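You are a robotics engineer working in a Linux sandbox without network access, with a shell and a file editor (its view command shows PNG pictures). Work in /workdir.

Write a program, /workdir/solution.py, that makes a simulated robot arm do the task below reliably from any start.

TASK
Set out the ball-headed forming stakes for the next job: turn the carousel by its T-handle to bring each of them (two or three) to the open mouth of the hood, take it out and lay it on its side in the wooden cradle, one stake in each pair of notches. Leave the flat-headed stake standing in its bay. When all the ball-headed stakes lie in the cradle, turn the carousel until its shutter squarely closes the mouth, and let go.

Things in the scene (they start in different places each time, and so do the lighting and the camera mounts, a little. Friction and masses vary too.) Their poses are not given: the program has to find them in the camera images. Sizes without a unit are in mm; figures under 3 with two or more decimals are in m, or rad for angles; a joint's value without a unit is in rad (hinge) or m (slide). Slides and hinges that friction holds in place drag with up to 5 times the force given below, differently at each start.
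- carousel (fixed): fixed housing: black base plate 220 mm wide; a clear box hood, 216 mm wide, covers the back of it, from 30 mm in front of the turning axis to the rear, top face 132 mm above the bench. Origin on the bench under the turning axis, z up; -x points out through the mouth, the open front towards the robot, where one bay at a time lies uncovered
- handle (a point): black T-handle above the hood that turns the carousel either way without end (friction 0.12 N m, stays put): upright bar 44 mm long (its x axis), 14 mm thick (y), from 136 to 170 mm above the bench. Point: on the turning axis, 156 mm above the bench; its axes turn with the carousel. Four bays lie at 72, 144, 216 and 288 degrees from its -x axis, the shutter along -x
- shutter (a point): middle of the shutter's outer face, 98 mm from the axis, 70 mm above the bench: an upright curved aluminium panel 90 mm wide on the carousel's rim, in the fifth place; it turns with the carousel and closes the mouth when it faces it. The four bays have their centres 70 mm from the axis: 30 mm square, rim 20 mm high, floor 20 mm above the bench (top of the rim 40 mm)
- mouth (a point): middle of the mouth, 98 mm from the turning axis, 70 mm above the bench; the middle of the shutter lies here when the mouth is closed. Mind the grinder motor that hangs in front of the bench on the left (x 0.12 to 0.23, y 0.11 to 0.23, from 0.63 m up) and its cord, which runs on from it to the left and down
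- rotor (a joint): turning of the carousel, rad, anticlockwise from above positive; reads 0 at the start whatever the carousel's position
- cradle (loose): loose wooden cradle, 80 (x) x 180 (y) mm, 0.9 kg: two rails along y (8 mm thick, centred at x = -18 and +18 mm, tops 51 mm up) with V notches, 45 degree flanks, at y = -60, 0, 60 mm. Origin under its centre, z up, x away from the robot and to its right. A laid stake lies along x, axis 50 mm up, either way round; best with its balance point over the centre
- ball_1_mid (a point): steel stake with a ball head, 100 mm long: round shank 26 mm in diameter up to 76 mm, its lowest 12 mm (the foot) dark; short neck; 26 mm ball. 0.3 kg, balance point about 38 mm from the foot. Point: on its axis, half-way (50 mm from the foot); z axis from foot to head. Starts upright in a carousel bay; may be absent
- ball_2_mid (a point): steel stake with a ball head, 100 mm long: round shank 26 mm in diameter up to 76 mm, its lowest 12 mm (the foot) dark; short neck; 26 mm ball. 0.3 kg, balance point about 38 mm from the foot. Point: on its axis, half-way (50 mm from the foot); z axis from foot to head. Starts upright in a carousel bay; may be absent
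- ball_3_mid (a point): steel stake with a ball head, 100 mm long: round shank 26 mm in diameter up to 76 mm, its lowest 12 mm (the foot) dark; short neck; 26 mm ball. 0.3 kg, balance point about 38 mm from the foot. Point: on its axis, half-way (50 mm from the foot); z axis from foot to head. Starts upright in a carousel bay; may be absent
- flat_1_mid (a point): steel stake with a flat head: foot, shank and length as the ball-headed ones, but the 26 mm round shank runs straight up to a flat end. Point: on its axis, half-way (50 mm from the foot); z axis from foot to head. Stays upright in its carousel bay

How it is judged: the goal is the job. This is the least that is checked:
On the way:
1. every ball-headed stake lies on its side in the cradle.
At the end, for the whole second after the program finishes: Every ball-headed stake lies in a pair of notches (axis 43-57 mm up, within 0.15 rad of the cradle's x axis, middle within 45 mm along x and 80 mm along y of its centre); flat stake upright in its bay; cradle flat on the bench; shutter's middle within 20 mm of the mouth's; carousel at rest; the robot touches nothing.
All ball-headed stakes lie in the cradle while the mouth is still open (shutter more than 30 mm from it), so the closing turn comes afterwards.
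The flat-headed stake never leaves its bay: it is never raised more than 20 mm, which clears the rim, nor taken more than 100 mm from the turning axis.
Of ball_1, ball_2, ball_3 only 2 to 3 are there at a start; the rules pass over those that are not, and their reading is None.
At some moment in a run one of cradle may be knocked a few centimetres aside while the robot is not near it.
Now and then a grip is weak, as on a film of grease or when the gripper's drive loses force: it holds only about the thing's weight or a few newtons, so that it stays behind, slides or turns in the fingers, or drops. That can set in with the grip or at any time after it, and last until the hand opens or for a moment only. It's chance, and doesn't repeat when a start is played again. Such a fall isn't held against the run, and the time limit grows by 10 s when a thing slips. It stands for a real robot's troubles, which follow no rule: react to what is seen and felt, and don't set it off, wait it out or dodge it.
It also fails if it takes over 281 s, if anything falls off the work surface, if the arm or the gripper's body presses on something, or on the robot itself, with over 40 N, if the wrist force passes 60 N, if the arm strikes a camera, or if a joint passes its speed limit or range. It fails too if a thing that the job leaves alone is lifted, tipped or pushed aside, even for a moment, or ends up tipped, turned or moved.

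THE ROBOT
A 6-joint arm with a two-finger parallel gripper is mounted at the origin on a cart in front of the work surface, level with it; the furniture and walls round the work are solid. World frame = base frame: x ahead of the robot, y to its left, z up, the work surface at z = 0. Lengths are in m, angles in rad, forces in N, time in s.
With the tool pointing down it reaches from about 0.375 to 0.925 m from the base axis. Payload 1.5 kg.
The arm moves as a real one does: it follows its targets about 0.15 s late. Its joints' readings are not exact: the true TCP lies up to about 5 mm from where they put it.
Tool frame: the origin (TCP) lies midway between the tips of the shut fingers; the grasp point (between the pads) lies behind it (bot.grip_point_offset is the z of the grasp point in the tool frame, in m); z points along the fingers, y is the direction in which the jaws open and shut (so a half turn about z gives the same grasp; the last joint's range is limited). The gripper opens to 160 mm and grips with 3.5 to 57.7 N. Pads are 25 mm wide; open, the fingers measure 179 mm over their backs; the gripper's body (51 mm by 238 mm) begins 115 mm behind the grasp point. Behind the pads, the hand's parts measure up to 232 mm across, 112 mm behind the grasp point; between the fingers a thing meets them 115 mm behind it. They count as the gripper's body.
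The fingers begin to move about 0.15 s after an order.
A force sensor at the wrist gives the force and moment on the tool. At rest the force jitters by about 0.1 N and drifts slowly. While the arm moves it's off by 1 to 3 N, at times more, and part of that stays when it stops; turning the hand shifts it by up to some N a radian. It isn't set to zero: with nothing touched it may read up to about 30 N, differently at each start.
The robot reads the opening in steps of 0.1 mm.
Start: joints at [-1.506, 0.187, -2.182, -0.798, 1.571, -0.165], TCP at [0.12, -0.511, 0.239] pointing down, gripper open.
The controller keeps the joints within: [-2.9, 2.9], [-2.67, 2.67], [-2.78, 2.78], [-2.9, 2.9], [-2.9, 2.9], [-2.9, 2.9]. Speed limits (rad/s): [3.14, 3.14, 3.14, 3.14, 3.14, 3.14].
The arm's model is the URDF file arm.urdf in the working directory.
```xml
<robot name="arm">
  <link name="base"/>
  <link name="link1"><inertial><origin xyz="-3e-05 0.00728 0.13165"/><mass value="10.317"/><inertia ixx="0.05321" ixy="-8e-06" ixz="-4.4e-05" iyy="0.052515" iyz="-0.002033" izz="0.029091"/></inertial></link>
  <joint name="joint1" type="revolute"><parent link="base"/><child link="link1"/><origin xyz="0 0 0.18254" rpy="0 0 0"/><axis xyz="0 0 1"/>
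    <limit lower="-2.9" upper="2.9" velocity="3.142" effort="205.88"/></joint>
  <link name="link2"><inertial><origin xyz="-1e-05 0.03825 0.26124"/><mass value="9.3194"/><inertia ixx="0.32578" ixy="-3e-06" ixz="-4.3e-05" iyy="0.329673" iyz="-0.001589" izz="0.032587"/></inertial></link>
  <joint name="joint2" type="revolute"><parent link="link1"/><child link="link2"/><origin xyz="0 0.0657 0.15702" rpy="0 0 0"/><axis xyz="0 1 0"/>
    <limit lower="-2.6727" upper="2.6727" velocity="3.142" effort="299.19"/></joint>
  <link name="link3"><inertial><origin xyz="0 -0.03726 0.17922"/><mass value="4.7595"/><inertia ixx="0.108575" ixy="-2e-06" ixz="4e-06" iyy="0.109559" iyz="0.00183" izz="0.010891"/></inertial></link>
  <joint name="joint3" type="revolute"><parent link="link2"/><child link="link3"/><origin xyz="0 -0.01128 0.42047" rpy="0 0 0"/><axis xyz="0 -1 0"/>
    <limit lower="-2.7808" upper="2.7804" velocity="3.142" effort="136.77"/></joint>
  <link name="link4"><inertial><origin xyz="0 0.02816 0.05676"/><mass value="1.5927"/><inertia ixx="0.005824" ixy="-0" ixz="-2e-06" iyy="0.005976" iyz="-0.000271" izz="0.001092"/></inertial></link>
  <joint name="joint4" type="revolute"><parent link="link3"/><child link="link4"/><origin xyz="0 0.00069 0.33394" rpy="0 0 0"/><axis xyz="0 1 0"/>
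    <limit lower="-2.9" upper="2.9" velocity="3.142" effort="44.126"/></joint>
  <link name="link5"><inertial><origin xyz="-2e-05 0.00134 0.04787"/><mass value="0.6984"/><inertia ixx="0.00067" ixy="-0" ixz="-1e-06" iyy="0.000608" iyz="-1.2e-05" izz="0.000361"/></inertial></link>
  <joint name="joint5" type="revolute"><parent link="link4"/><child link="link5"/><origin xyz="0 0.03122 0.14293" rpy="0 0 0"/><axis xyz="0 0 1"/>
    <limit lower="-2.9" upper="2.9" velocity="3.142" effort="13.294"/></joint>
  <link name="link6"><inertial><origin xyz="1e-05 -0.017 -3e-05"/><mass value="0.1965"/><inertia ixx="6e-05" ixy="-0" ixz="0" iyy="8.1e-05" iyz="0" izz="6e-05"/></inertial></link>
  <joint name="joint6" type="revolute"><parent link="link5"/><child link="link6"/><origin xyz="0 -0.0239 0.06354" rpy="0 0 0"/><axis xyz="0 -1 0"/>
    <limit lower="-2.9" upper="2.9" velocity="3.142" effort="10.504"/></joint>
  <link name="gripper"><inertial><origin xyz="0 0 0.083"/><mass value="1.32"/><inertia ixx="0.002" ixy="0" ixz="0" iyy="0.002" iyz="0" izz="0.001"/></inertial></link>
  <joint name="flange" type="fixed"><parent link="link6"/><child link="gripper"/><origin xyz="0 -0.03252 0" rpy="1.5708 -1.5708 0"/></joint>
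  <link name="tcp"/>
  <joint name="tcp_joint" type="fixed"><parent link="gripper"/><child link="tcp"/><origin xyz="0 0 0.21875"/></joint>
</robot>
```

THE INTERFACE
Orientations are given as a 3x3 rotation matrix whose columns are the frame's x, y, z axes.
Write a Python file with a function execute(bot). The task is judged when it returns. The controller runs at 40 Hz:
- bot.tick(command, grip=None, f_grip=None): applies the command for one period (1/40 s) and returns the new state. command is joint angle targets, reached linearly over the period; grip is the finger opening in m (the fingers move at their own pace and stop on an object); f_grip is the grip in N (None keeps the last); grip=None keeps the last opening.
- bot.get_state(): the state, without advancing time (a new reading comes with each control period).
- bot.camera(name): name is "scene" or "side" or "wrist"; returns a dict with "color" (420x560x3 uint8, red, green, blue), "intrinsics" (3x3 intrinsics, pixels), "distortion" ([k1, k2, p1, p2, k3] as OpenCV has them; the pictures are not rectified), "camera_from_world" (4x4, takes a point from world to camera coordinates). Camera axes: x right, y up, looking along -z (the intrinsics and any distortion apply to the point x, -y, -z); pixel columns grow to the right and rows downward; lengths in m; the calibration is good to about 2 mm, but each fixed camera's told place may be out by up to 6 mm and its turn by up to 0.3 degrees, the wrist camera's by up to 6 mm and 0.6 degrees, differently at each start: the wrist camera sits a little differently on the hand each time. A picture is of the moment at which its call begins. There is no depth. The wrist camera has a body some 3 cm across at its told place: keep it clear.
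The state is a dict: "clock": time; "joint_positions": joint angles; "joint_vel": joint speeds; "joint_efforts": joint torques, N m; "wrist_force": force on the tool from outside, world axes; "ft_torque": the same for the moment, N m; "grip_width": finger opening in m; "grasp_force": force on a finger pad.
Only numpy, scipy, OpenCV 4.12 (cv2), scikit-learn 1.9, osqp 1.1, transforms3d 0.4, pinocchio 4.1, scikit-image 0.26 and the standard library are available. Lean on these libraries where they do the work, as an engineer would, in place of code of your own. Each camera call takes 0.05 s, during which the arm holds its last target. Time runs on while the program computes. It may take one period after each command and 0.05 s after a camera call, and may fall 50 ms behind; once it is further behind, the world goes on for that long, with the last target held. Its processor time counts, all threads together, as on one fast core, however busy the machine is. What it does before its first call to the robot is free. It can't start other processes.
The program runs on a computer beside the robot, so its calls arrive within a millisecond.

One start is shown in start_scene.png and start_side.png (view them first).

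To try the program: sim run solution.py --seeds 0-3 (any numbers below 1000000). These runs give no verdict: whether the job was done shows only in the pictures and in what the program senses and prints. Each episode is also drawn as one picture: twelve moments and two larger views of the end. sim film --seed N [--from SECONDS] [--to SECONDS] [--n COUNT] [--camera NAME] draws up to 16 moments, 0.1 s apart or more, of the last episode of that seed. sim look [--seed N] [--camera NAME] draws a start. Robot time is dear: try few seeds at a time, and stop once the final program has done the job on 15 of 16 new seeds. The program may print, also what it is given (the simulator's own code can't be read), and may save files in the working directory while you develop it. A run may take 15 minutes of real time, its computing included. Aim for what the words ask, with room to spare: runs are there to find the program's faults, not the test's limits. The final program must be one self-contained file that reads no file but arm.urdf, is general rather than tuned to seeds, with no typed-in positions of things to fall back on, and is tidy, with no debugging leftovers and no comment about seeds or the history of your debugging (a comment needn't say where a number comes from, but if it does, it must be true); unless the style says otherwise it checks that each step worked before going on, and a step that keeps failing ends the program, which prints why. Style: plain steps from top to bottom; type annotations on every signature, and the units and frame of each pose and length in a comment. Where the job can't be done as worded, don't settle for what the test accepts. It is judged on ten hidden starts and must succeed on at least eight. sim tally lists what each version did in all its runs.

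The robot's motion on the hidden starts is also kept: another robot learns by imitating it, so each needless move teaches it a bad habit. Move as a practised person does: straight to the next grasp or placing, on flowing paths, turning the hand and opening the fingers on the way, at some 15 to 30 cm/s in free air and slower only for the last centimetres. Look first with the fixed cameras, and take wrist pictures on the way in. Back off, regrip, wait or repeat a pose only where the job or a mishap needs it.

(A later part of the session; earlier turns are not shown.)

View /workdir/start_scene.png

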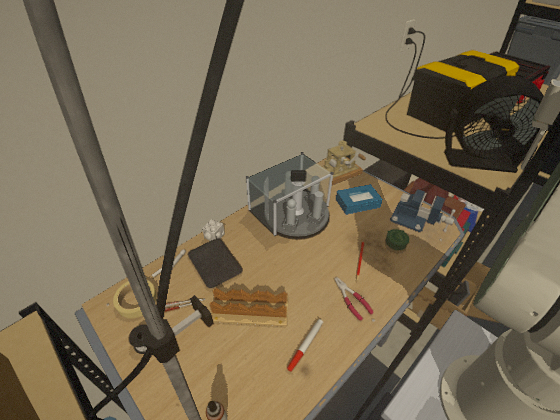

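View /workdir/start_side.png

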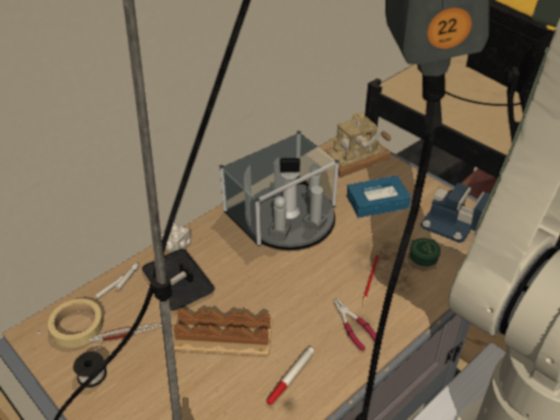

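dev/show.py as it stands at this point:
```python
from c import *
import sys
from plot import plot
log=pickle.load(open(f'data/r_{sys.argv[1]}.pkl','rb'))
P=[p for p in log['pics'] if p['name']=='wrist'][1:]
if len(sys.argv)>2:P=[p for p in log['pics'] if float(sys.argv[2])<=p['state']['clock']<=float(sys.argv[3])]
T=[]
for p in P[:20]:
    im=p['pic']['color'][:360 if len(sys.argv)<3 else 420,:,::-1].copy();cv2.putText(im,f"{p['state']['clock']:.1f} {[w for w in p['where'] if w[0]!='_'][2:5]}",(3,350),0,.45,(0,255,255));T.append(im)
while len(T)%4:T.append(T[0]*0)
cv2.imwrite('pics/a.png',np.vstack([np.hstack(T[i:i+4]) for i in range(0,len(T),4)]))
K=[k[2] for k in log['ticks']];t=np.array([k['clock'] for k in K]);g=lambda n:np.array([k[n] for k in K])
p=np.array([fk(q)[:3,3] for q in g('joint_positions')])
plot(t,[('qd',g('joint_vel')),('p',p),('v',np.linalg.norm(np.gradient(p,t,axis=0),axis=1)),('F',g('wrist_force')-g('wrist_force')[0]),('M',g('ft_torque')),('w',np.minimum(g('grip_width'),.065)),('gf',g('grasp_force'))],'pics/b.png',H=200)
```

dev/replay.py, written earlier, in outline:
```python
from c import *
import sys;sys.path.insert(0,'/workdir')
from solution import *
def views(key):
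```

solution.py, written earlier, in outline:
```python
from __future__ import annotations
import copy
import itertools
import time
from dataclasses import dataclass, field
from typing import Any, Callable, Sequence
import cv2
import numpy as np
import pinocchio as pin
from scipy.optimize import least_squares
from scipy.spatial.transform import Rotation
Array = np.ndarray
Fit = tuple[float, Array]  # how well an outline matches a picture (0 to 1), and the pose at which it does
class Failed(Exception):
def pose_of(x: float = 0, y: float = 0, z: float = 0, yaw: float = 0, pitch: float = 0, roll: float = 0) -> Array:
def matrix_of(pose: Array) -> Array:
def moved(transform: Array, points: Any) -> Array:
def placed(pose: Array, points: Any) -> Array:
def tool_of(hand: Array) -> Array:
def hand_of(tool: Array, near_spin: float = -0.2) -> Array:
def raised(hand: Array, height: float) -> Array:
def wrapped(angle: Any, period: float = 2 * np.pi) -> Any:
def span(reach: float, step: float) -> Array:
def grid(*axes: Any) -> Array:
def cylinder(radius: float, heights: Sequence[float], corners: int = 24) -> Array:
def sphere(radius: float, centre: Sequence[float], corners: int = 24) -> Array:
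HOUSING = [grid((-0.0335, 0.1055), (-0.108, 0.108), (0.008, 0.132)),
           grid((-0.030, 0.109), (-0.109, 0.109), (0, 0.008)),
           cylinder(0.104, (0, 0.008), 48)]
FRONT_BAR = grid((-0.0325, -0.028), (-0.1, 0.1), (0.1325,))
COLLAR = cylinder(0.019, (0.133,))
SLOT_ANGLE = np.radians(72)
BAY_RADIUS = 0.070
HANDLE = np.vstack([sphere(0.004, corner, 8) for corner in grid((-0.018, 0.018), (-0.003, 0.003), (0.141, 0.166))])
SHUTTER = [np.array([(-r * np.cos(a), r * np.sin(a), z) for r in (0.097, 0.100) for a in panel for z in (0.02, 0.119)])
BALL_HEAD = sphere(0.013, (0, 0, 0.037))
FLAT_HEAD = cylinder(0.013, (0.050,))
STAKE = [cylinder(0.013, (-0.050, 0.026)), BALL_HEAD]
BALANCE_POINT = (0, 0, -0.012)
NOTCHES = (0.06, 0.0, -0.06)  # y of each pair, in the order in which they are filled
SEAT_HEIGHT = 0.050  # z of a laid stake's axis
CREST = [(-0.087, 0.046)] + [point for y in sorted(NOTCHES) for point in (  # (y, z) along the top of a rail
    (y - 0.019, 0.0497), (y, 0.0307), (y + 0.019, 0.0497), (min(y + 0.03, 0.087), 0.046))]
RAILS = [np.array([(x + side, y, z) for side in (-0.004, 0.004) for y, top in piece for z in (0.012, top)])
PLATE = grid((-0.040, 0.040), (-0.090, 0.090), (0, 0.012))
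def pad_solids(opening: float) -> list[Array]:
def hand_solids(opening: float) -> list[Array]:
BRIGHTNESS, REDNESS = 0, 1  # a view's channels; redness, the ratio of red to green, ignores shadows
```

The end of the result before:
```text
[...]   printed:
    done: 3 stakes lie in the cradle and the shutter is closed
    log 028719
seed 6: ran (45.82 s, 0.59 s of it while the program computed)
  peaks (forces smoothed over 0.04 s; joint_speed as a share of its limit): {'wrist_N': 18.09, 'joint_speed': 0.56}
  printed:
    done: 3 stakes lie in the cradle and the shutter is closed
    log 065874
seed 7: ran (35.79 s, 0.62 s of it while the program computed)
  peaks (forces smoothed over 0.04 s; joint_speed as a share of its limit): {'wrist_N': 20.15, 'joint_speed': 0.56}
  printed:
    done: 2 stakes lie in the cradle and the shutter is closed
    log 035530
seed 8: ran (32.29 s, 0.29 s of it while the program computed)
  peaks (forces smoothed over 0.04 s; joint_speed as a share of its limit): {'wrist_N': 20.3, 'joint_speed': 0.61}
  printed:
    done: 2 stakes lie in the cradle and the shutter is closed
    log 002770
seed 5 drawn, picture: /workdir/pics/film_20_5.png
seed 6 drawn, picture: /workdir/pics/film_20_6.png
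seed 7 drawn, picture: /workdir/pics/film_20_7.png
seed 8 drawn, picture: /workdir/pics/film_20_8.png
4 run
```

```bash
cd /workdir; cat > dev/ends.py <<'E'
import cv2,sys,numpy as np
T=[]
for f in sys.argv[1:]:
    im=cv2.imread(f);a=im[675:,600:][60:420,120:480];a=cv2.resize(a,None,fx=1.4,fy=1.4,interpolation=cv2.INTER_CUBIC);cv2.putText(a,f.split('/')[-1],(5,20),0,.6,(0,255,255));T.append(a)
while len(T)%4:T.append(T[0]*0)
cv2.imwrite('pics/ends.png',np.vstack([np.hstack(T[i:i+4]) for i in range(0,len(T),4)]))
E
python dev/ends.py pics/film_20_*.png; cat data/n_028719.txt; grep -hE "read_heads|next_slot|set_down|fit_ball|fit_cradle" data/n_065874.txt data/n_035530.txt data/n_002770.txt; python dev/show.py 028719
```

View /workdir/pics/ends.png

View /workdir/pics/b.png

```text
0.1 find_housing 0.84 [0.6528, -0.1309, 0.0, -0.2248, 0.0]
0.1 fit_cradle 0.98 [0.5019, 0.1922, 0.0, -0.8287, 0.0]
2.8 fit_handle 1.00 [0.6472, -0.1247, -0.0024, 1.9603, 0.0]
2.8 look_at_carousel [0.6472, -0.1247, -0.0024, -0.2314] off -0.950
2.8 read_heads [[0.23, -0.02], [-0.1, 0.32], [0.37, -0.12], [0.05, -0.2]]
2.8 fit_shutter 0.33 [0.6472, -0.1247, -0.0034, -1.1633, 0.0]
2.8 read_heads [[-0.13, -0.07], [-0.11, -0.14], [-0.2, -0.14], [-0.29, -0.19]]
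2.8 fit_shutter -0.03 [0.6472, -0.1247, -0.0014, 1.9183, 0.0]
2.8 next_slot 1 of [1, 3, 4]
3.7 fit_handle 1.00 [0.6467, -0.1259, -0.0016, 1.9656, 0.0]
3.7 look_at_carousel [0.6467, -0.1259, -0.0016, -0.2314] off -0.945
5.9 twist_handle -0.31 True
7.4 fit_handle 1.00 [0.6472, -0.1254, -0.0025, 1.6724, 0.0]
7.4 look_at_carousel [0.6472, -0.1254, -0.0025, -0.2308] off -1.238
7.4 read_heads [[0.1, 0.09], [-0.0, 0.1], [0.29, -0.12], [0.31, -0.1]]
7.4 fit_ball 0.58 [0.5756, -0.1092, 0.0675, 0.0, 0.0]
10.7 fit_cradle 0.98 [0.5018, 0.1922, 0.0, -0.8281, 0.0]
11.1 fit_held 0.74 [0.0098, 0.0, -0.0115, 0.0, 2.3038]
11.2 fit_cradle 0.98 [0.4974, 0.1941, -0.0007, -0.8262, 0.0]
12.7 set_down above lowest 0.0055
13.0 fit_laid 0.88 [-0.002, 0.06, 0.05, 0.0, -1.5708]
14.1 next_slot 3 of [3, 4]
16.3 fit_handle 1.00 [0.6471, -0.1266, -0.0014, 1.6676, 0.0]
16.3 look_at_carousel [0.6471, -0.1266, -0.0014, -0.2313] off -1.243
20.3 twist_handle -2.53 True
21.8 fit_handle 1.00 [0.6471, -0.1253, -0.0025, 2.2976, 0.0]
21.8 look_at_carousel [0.6471, -0.1253, -0.0025, -0.2301] off 2.528
21.8 read_heads [[-0.13, -0.19], [0.0, 0.0], [0.13, 0.08], [0.14, -0.12]]
21.9 fit_ball 0.52 [0.5777, -0.1075, 0.0675, 0.0, 0.0]
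25.0 fit_cradle 0.52 [0.4934, 0.2075, 0.0, -0.7203, 0.0]
25.2 fit_cradle 0.84 [0.5203, 0.1836, 0.0, -0.7052, 0.0]
25.3 fit_cradle 0.85 [0.5201, 0.1835, 0.0, -0.7027, 0.0]
25.7 fit_held 0.66 [0.0098, 0.0, -0.0115, 0.0, 2.3038]
25.8 fit_cradle 0.97 [0.5166, 0.1846, 0.0004, -0.7033, 0.0]
27.4 set_down above lowest 0.0044
27.7 fit_laid 0.80 [0.012, 0.06, 0.05, 0.0, 1.5708]
27.8 fit_laid 0.81 [-0.002, 0.0, 0.05, 0.0, -1.5708]
28.6 next_slot 4 of [4]
29.5 fit_handle 1.00 [0.6469, -0.1254, -0.0016, 2.2941, 0.0]
29.5 look_at_carousel [0.6469, -0.1254, -0.0016, -0.2309] off 2.525
32.2 twist_handle -1.27 True
34.0 fit_handle 1.00 [0.6475, -0.1252, -0.0029, 1.0365, 0.0]
34.0 look_at_carousel [0.6475, -0.1252, -0.0029, -0.2297] off 1.266
34.0 read_heads [[-0.18, -0.17], [-0.11, 0.35], [-0.0, -0.0], [0.18, 0.12]]
34.0 fit_ball 0.55 [0.5773, -0.1078, 0.0671, 0.0, 0.0]
37.0 fit_cradle 0.98 [0.5209, 0.1842, 0.0, -0.7046, 0.0]
37.5 fit_held 0.78 [0.0098, 0.0, -0.0115, 0.0, 2.3038]
37.5 fit_cradle 0.73 [0.5159, 0.1854, -0.0005, -0.7039, 0.0]
39.0 set_down above lowest 0.0056
39.4 fit_laid 0.73 [0.006, 0.06, 0.05, 0.0, -1.5708]
39.5 fit_laid 0.92 [0.008, 0.0, 0.05, 0.0, 1.5708]
39.5 fit_laid 0.93 [-0.002, -0.06, 0.05, 0.0, -1.5708]
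41.7 fit_handle 1.00 [0.6468, -0.1263, -0.0018, 1.0499, 0.0]
41.7 look_at_carousel [0.6468, -0.1263, -0.0018, -0.2309] off 1.281
44.4 twist_handle -1.28 True
45.4 fit_handle 1.00 [0.647, -0.1255, -0.0012, 2.9227, 0.0]
45.4 look_at_carousel [0.647, -0.1255, -0.0012, -0.2321] off 0.013
0.1 fit_cradle 0.97 [0.5061, 0.1951, 0.0, -0.8819, 0.0]
2.9 read_heads [[-0.09, -0.09], [-0.22, -0.26], [-0.03, -0.11], [-0.08, -0.12]]
2.9 read_heads [[0.09, -0.23], [-0.2, 0.39], [0.29, 0.07], [0.22, -0.05]]
2.9 next_slot 3 of [1, 3, 4]
7.4 read_heads [[0.35, -0.02], [0.0, 0.0], [0.16, 0.14], [0.09, -0.09]]
7.4 fit_ball 0.59 [0.6058, -0.0786, 0.0673, 0.0, 0.0]
10.5 fit_cradle 0.23 [0.5109, 0.1953, 0.0, -0.9002, 0.0]
10.9 fit_cradle 0.98 [0.5053, 0.237, 0.0, -0.9047, 0.0]
10.9 fit_cradle 0.96 [0.5057, 0.2372, 0.0, -0.9048, 0.0]
11.5 fit_cradle 0.97 [0.5002, 0.2375, -0.0008, -0.9007, 0.0]
13.0 set_down above lowest 0.0041
14.4 next_slot 4 of [1, 4]
19.7 read_heads [[0.25, -0.15], [-0.12, 0.48], [-0.0, -0.0], [0.17, 0.11]]
19.7 fit_ball 0.51 [0.6062, -0.0777, 0.0669, 0.0, 0.0]
22.9 fit_cradle 0.99 [0.5055, 0.2371, 0.0, -0.9052, 0.0]
23.3 fit_cradle 0.99 [0.5008, 0.2365, 0.0005, -0.8993, 0.0]
24.9 set_down above lowest 0.0045
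26.2 next_slot 1 of [1]
33.3 read_heads [[0.18, 0.13], [-0.04, 0.1], [-0.16, -0.26], [-0.18, -0.15]]
33.3 fit_ball 0.63 [0.6061, -0.0779, 0.0671, 0.0, 0.0]
36.3 fit_cradle 0.98 [0.5054, 0.237, 0.0, -0.9063, 0.0]
36.8 fit_cradle 0.58 [0.5004, 0.2363, 0.0005, -0.8985, 0.0]
37.1 fit_cradle 0.84 [0.5049, 0.2368, 0.0, -0.9045, 0.0]
37.2 fit_cradle 0.98 [0.501, 0.2355, 0.0012, -0.8983, 0.0]
38.7 set_down above lowest 0.0063
0.1 fit_cradle 0.98 [0.4828, 0.1964, 0.0, -0.9644, 0.0]
2.9 read_heads [[-0.21, -0.24], [-0.1, 0.28], [0.38, -0.18], [0.06, -0.14]]
2.9 read_heads [[-0.12, -0.22], [-0.11, -0.2], [-0.21, -0.25], [-0.12, 0.02]]
2.9 next_slot 3 of [3, 4]
10.6 read_heads [[-0.2, -0.14], [-0.0, 0.0], [0.14, 0.04], [0.1, -0.1]]
10.6 fit_ball 0.54 [0.6036, -0.088, 0.0672, 0.0, 0.0]
13.7 fit_cradle 0.98 [0.4826, 0.1963, 0.0, -0.9646, 0.0]
14.2 fit_cradle 0.99 [0.4864, 0.1963, -0.001, -0.9536, 0.0]
15.7 set_down above lowest 0.0053
16.9 next_slot 4 of [4]
22.2 read_heads [[-0.2, -0.31], [-0.11, 0.37], [-0.0, -0.0], [0.09, 0.06]]
22.2 fit_ball 0.44 [0.6061, -0.0908, 0.0676, 0.0, 0.0]
25.3 fit_cradle 0.27 [0.4869, 0.1855, 0.0, -0.9995, 0.0]
25.7 fit_cradle 0.85 [0.4525, 0.2068, 0.0, -0.9991, 0.0]
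25.7 fit_cradle 0.86 [0.4525, 0.2067, 0.0, -1.001, 0.0]
26.3 fit_cradle 0.81 [0.4572, 0.2048, 0.0008, -0.992, 0.0]
27.8 set_down above lowest 0.0051
0.1 fit_cradle 0.95 [0.4951, 0.1751, 0.0, -0.9579, 0.0]
2.8 read_heads [[-0.24, -0.07], [-0.24, -0.27], [-0.11, -0.25], [-0.19, -0.19]]
2.8 read_heads [[-0.01, 0.11], [-0.14, -0.19], [0.19, -0.12], [0.26, -0.13]]
2.8 next_slot 3 of [3, 4]
7.3 read_heads [[-0.22, 0.38], [-0.0, -0.0], [0.09, 0.06], [0.04, -0.13]]
7.3 fit_ball 0.49 [0.5972, -0.1101, 0.0674, 0.0, 0.0]
10.7 fit_cradle 0.97 [0.4953, 0.1753, 0.0, -0.9587, 0.0]
11.1 fit_cradle 0.97 [0.4888, 0.179, -0.0012, -0.9493, 0.0]
12.5 set_down above lowest 0.0065
13.8 next_slot 4 of [4]
19.1 read_heads [[-0.1, 0.41], [-0.17, -0.19], [-0.0, -0.0], [0.14, 0.03]]
19.1 fit_ball 0.57 [0.5981, -0.11, 0.0669, 0.0, 0.0]
22.2 fit_cradle 0.95 [0.4962, 0.1759, 0.0, -0.9614, 0.0]
22.7 fit_cradle 0.99 [0.4897, 0.179, -0.0005, -0.9523, 0.0]
24.1 set_down above lowest 0.0057
```

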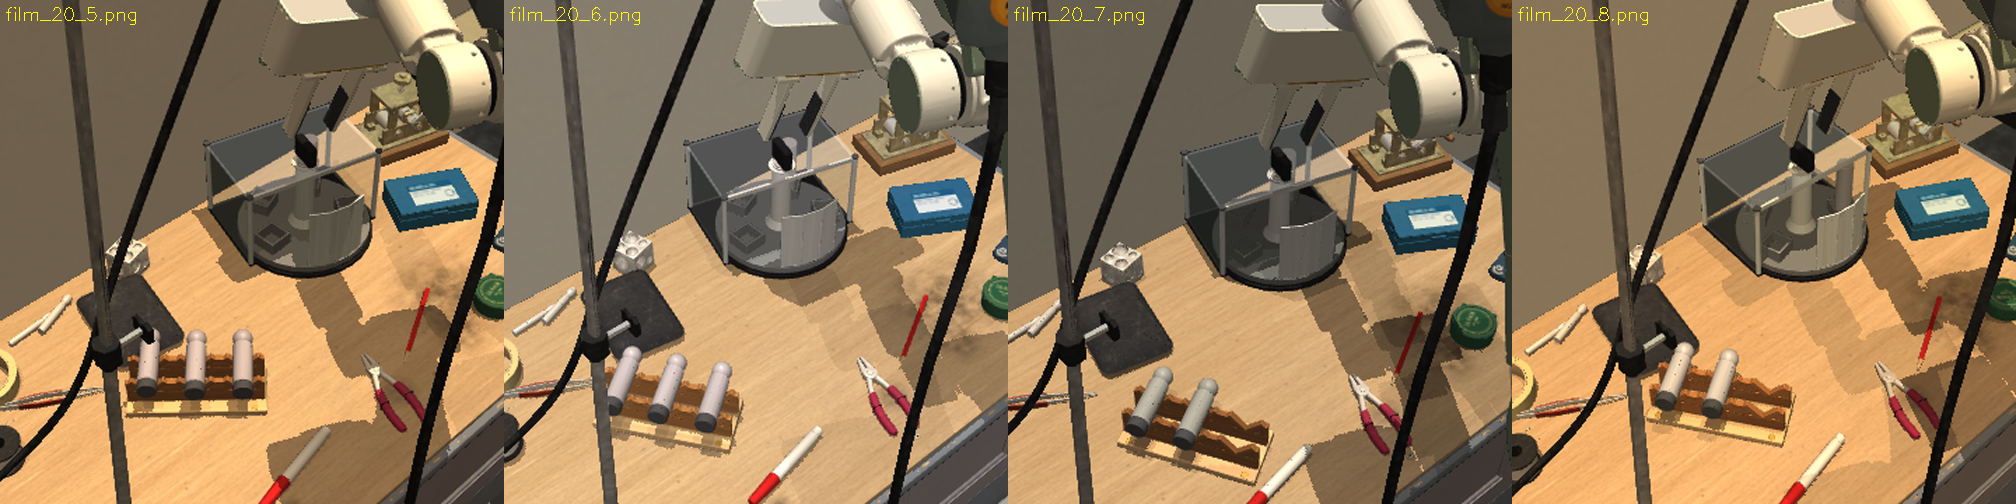

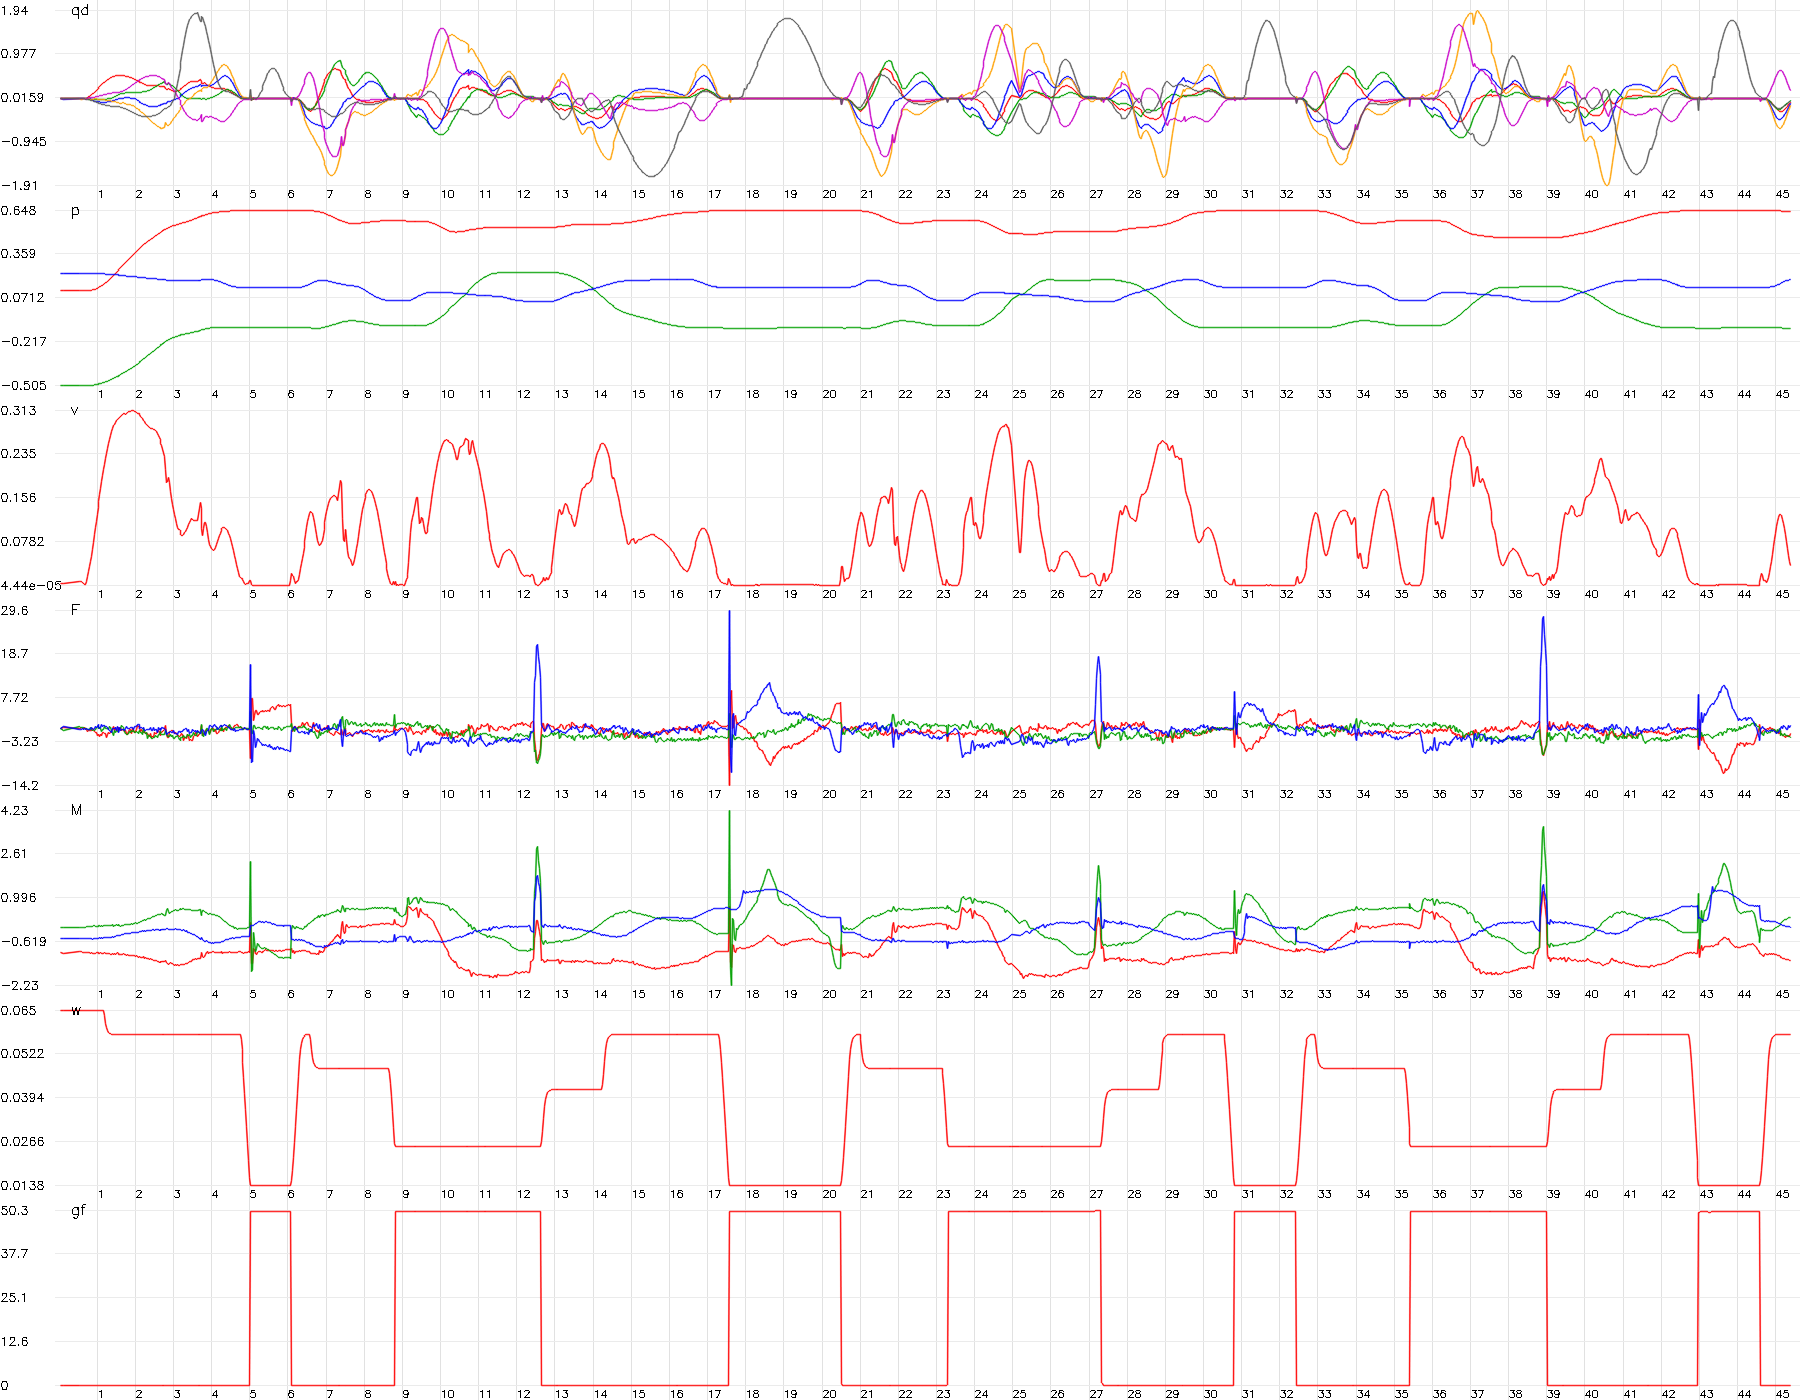

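```bash
cd /workdir; cat > dev/hd.py <<'E'
from replay import *
T=[];U=[]
for key in sys.argv[1:]:
    V,H,C,m,q=views(key)
    for v in V:
        if 'look_at_carousel' in v.where and 'take_stake' in v.where:
            a,h=fit_housing(v,H,.015,.04,.004);p=bay_pose(h,0);s,p2=fit_ball(v,p)
            im=cv2.resize(v.color[...,::-1],None,fx=6,fy=6,interpolation=cv2.INTER_CUBIC);u=tuple(v.project(placed(p,(0,0,.03)))*6)
            raw=cv2.getRectSubPix(im,(320,320),u)
            mg=cv2.resize(np.nan_to_num(np.hypot(v.planes[...,2],v.planes[...,3]))*255,None,fx=6,fy=6).astype(np.uint8);mg=cv2.cvtColor(mg,cv2.COLOR_GRAY2BGR)
            draw(mg,v,outline(v,p2,[BALL_HEAD],0,1,2),p2,6,(0,0,255));draw(mg,v,outline(v,p,[FLAT_HEAD],0,1,2),p,6,(255,0,0))
            T.append(np.hstack([raw,cv2.getRectSubPix(mg,(320,320),u)]));print(key,v.t,round(s,2),(np.linalg.inv(matrix_of(h))@np.r_[p2[:3],1])[:2])
    U.append(V[-1].color[...,::-1])
while len(T)%3:T.append(T[0]*0)
cv2.imwrite('pics/a.png',np.vstack([np.hstack(T[i:i+3]) for i in range(0,len(T),3)]));cv2.imwrite('pics/b.png',np.hstack(U))
E
python dev/hd.py 028719 065874 035530 002770
```

View /workdir/pics/a.png

View /workdir/pics/b.png

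```text
028719 7.2833 0.58 [-0.0734 -0.0006]
028719 21.7333 0.52 [-0.0716  0.0016]
028719 33.875 0.56 [-0.0729 -0.0002]
065874 7.3417 0.6 [-0.0714 -0.0002]
065874 19.5667 0.5 [-0.0716  0.0005]
065874 33.1917 0.63 [-0.0714  0.0001]
035530 10.475 0.54 [-0.0727 -0.0005]
035530 22.15 0.44 [-0.0698 -0.0021]
002770 7.2417 0.47 [-0.0732  0.0001]
002770 18.9667 0.56 [-0.0728  0.0007]
```

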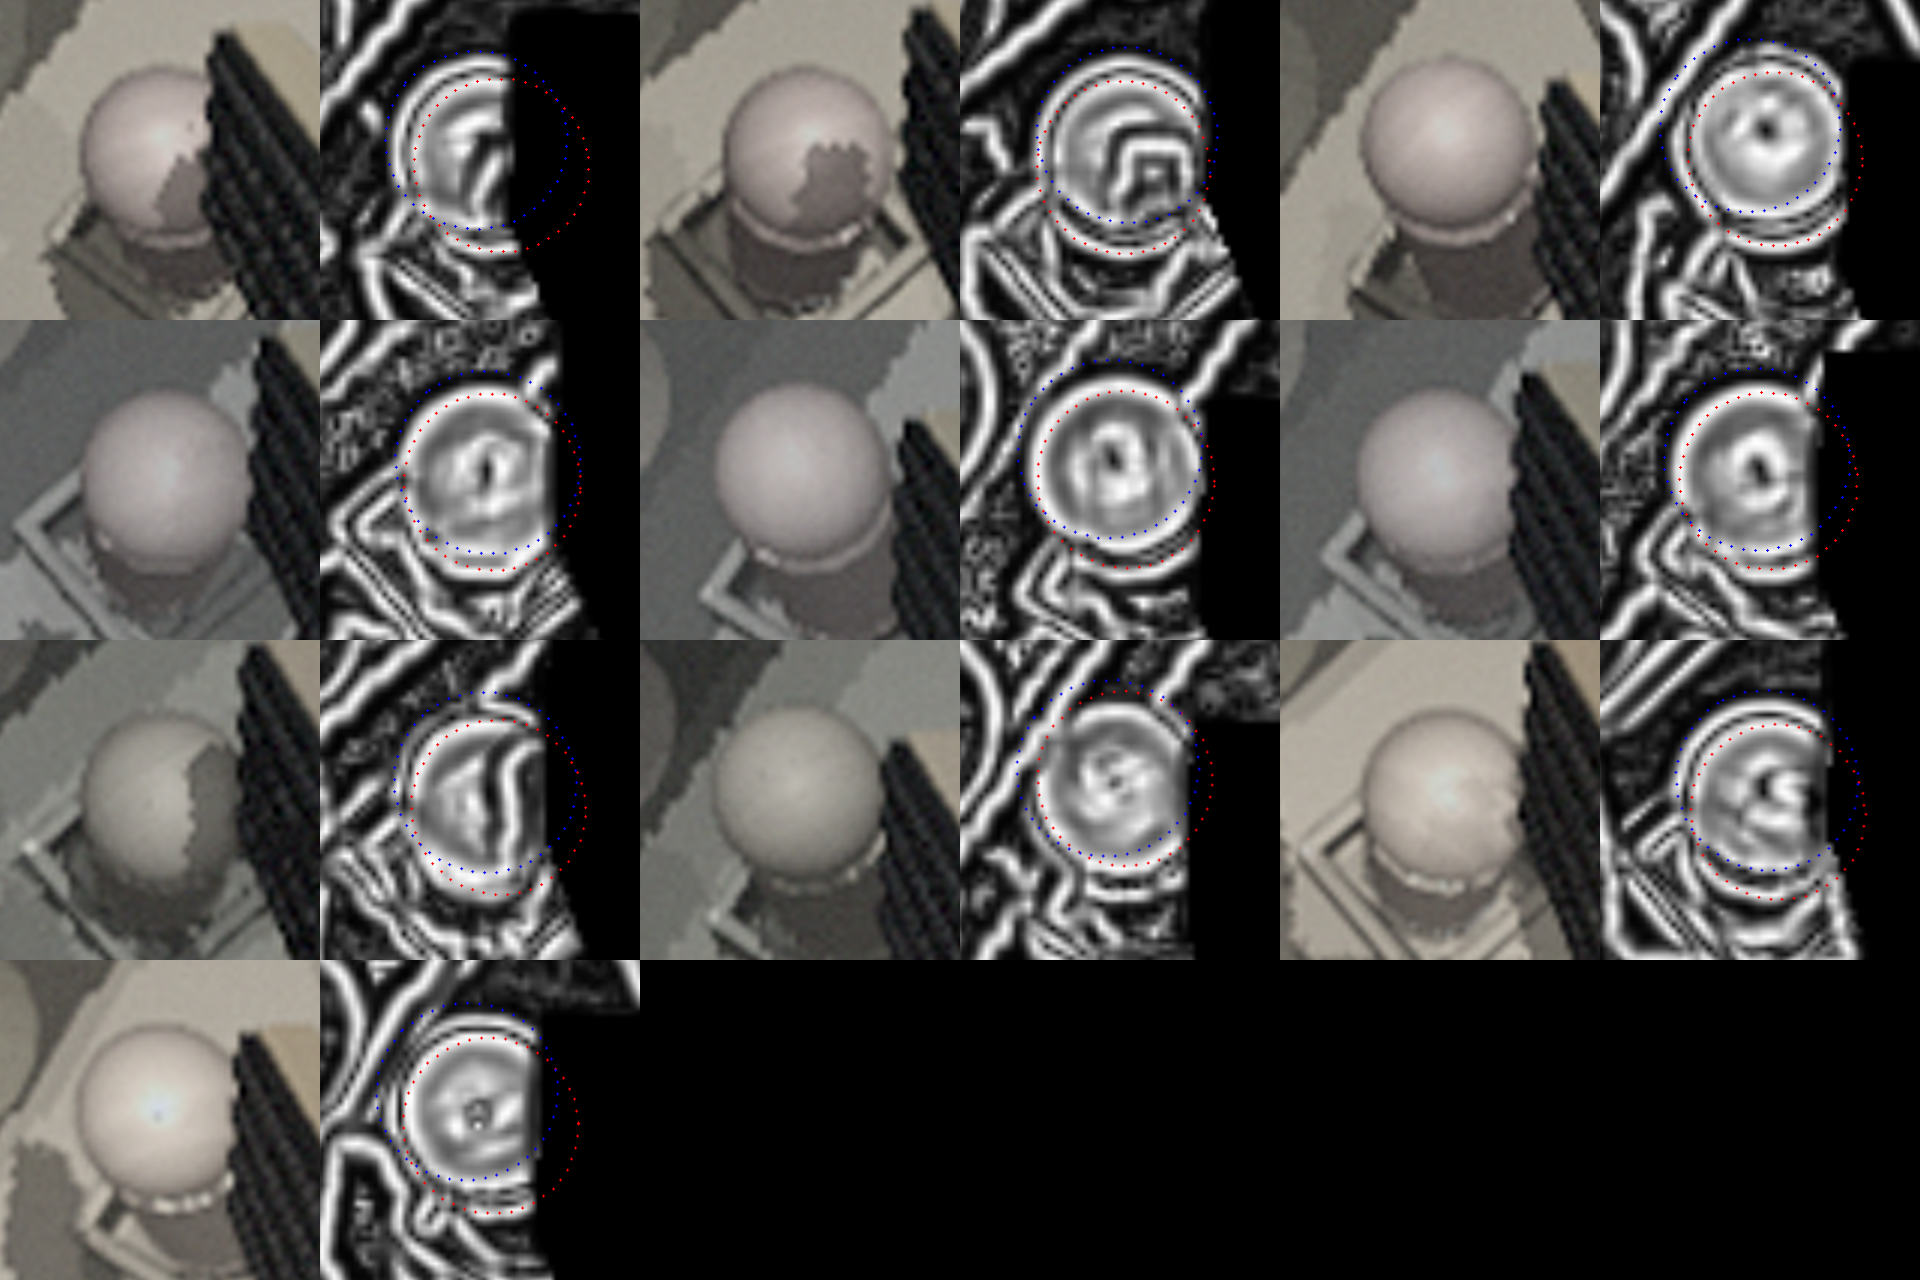

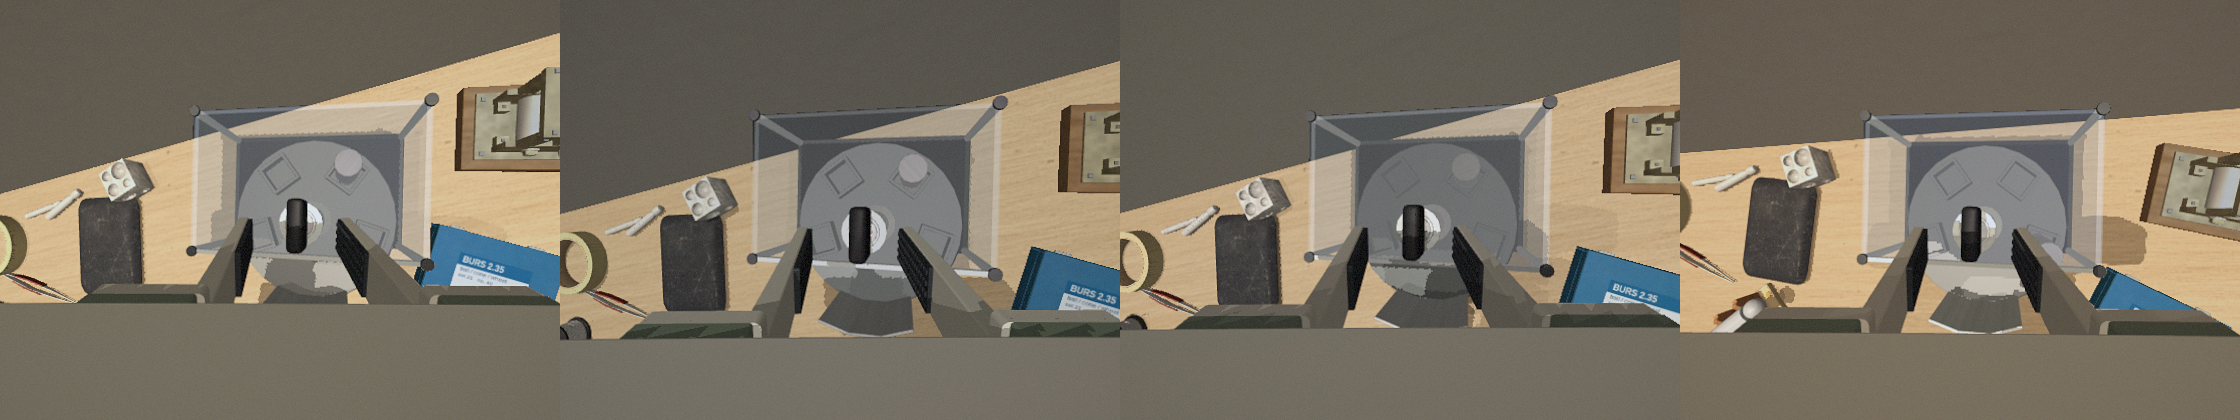

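```bash
cd /workdir; cat > dev/bl.py <<'E'
from replay import *
import solution as S
A=[];B=[]
held=held_pose(grip_from_tool(),pose_of(0,0,-GRIP_AT))
for key in('018685','028719','065874','035530','002770'):
    V,H,C,m,q=views(key)
    for v in V:
        if 'survey' in v.where:
            a,h=fit_housing(v,H,.015,.04,.004);b,r=fit_handle(v,h);r=max((r+(0,0,0,f,0,0) for f in(0,np.pi)),key=lambda r:read_heads(v,h,r).max(1).sum());hd=read_heads(v,h,r)
            w=v.without([placed(r,HANDLE),placed(h,FRONT_BAR),placed(h,COLLAR)])
            A+=[(w,bay_pose(r,k),hd[k].argmax()) for k in range(1,5) if hd[k].max()>.15]
        if 'take_stake' in v.where and 'look_at_carousel' not in v.where:B.append(v.in_frame(v.tool))
for r in(.0115,.012,.0125,.013):
    print(r,'ball',[round(np.mean([best_of(v,outline(v,p,[sphere(r,(0,0,z))],ANY_EDGE,gap=1.5),around(p,.001,.0005))[0] for v,p,k in A if k==0]),2) for z in(.035,.036,.037,.038,.039,.04)],
      'flat',[round(np.mean([best_of(v,outline(v,p,[cylinder(r,(z,))],ANY_EDGE,gap=1.5),around(p,.001,.0005))[0] for v,p,k in A if k==1]),2) for z in(.048,.049,.05,.051,.052)],
      'held',round(np.mean([best_of(v,outline(v,held,[sphere(r,(0,0,.037))],ANY_EDGE,gap=1.5),held+grid(span(.004,.0005),span(.001,.0005),[0],[0],[0],[0]))[0] for v in B]),2))
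E
python dev/bl.py; python dev/show.py 065874 33 40
```

View /workdir/pics/a.png

```text
0.0115 ball [np.float64(0.45), np.float64(0.45), np.float64(0.47), np.float64(0.49), np.float64(0.52), np.float64(0.52)] flat [np.float64(0.51), np.float64(0.52), np.float64(0.53), np.float64(0.53), np.float64(0.52)] held 0.65
0.012 ball [np.float64(0.47), np.float64(0.47), np.float64(0.47), np.float64(0.47), np.float64(0.47), np.float64(0.46)] flat [np.float64(0.63), np.float64(0.65), np.float64(0.66), np.float64(0.65), np.float64(0.62)] held 0.67
0.0125 ball [np.float64(0.54), np.float64(0.53), np.float64(0.51), np.float64(0.49), np.float64(0.46), np.float64(0.42)] flat [np.float64(0.68), np.float64(0.71), np.float64(0.72), np.float64(0.69), np.float64(0.64)] held 0.62
0.013 ball [np.float64(0.56), np.float64(0.56), np.float64(0.53), np.float64(0.48), np.float64(0.45), np.float64(0.4)] flat [np.float64(0.65), np.float64(0.68), np.float64(0.68), np.float64(0.65), np.float64(0.6)] held 0.64
```

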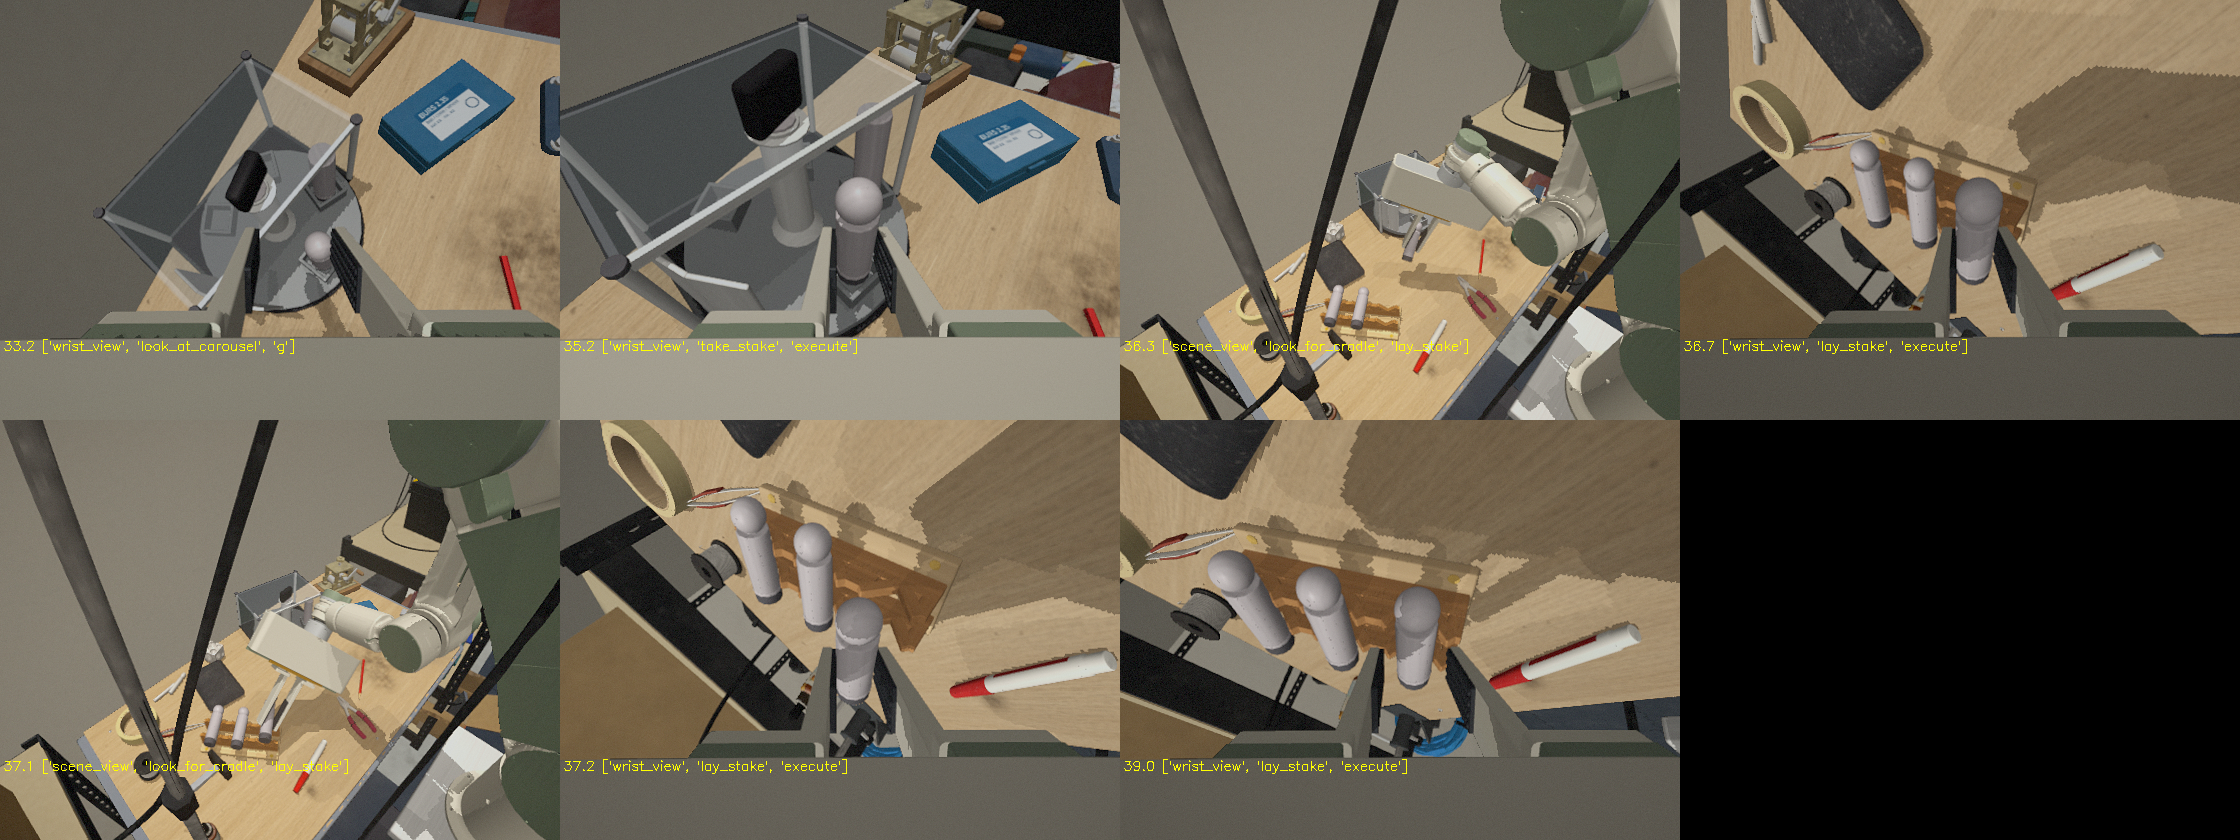

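```bash
cd /workdir; cat >> dev/bl.py <<'E'
print()
def eb(v,p,r,z,sz,sr=.0127):
    b=sphere(r,(0,0,z));return outline(v,p,[b],ANY_EDGE,gap=3)+outline(v,p,[b,cylinder(sr,(sz,))],ANY_EDGE,gap=3)
for r in(.0115,.012,.0125,.013):
  for sz in(.024,.026,.028):
    print(r,sz,[round(float(np.mean([best_of(v,eb(v,p,r,z,sz),around(p,.001,.0005))[0] for v,p,k in A if k==0])),2) for z in(.036,.037,.038,.039,.04)],
      [round(float(np.mean([best_of(v,eb(v,held,r,z,sz),held+grid(span(.004,.0005),span(.001,.0005),[0],[0],[0],[0]))[0] for v in B])),2) for z in (.037,.038,.039)])
T=[]
for v,p,k in A[:15]:
    im=cv2.resize(np.clip((v.color[...,::-1]-60.)*2.2,0,255).astype(np.uint8),None,fx=8,fy=8,interpolation=cv2.INTER_CUBIC);u=tuple(v.project(placed(p,(0,0,.035)))*8)
    draw(im,v,eb(v,p,.0125,.0375,.026) if k==0 else outline(v,p,[FLAT_HEAD],0),p,8,(0,0,255));T.append(cv2.getRectSubPix(im,(380,380),u))
cv2.imwrite('pics/a.png',np.vstack([np.hstack(T[i:i+5]) for i in range(0,len(T)-4,5)]))
E
python dev/bl.py | tail -12
```

View /workdir/pics/a.png

```text
0.0115 0.024 [0.45, 0.48, 0.51, 0.53, 0.52] [0.53, 0.57, 0.58]
0.0115 0.026 [0.43, 0.44, 0.47, 0.5, 0.5] [0.52, 0.52, 0.56]
0.0115 0.028 [0.43, 0.45, 0.45, 0.45, 0.46] [0.54, 0.52, 0.52]
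0.012 0.024 [0.5, 0.5, 0.51, 0.5, 0.48] [0.6, 0.63, 0.6]
0.012 0.026 [0.47, 0.47, 0.48, 0.48, 0.47] [0.55, 0.57, 0.62]
0.012 0.028 [0.44, 0.45, 0.46, 0.45, 0.45] [0.55, 0.55, 0.55]
0.0125 0.024 [0.53, 0.52, 0.49, 0.46, 0.42] [0.6, 0.59, 0.56]
0.0125 0.026 [0.5, 0.5, 0.49, 0.47, 0.43] [0.58, 0.6, 0.6]
0.0125 0.028 [0.46, 0.46, 0.46, 0.45, 0.42] [0.54, 0.56, 0.59]
0.013 0.024 [0.56, 0.53, 0.48, 0.43, 0.38] [0.61, 0.56, 0.54]
0.013 0.026 [0.52, 0.51, 0.48, 0.45, 0.41] [0.61, 0.62, 0.58]
0.013 0.028 [0.48, 0.46, 0.45, 0.43, 0.4] [0.55, 0.58, 0.61]
```

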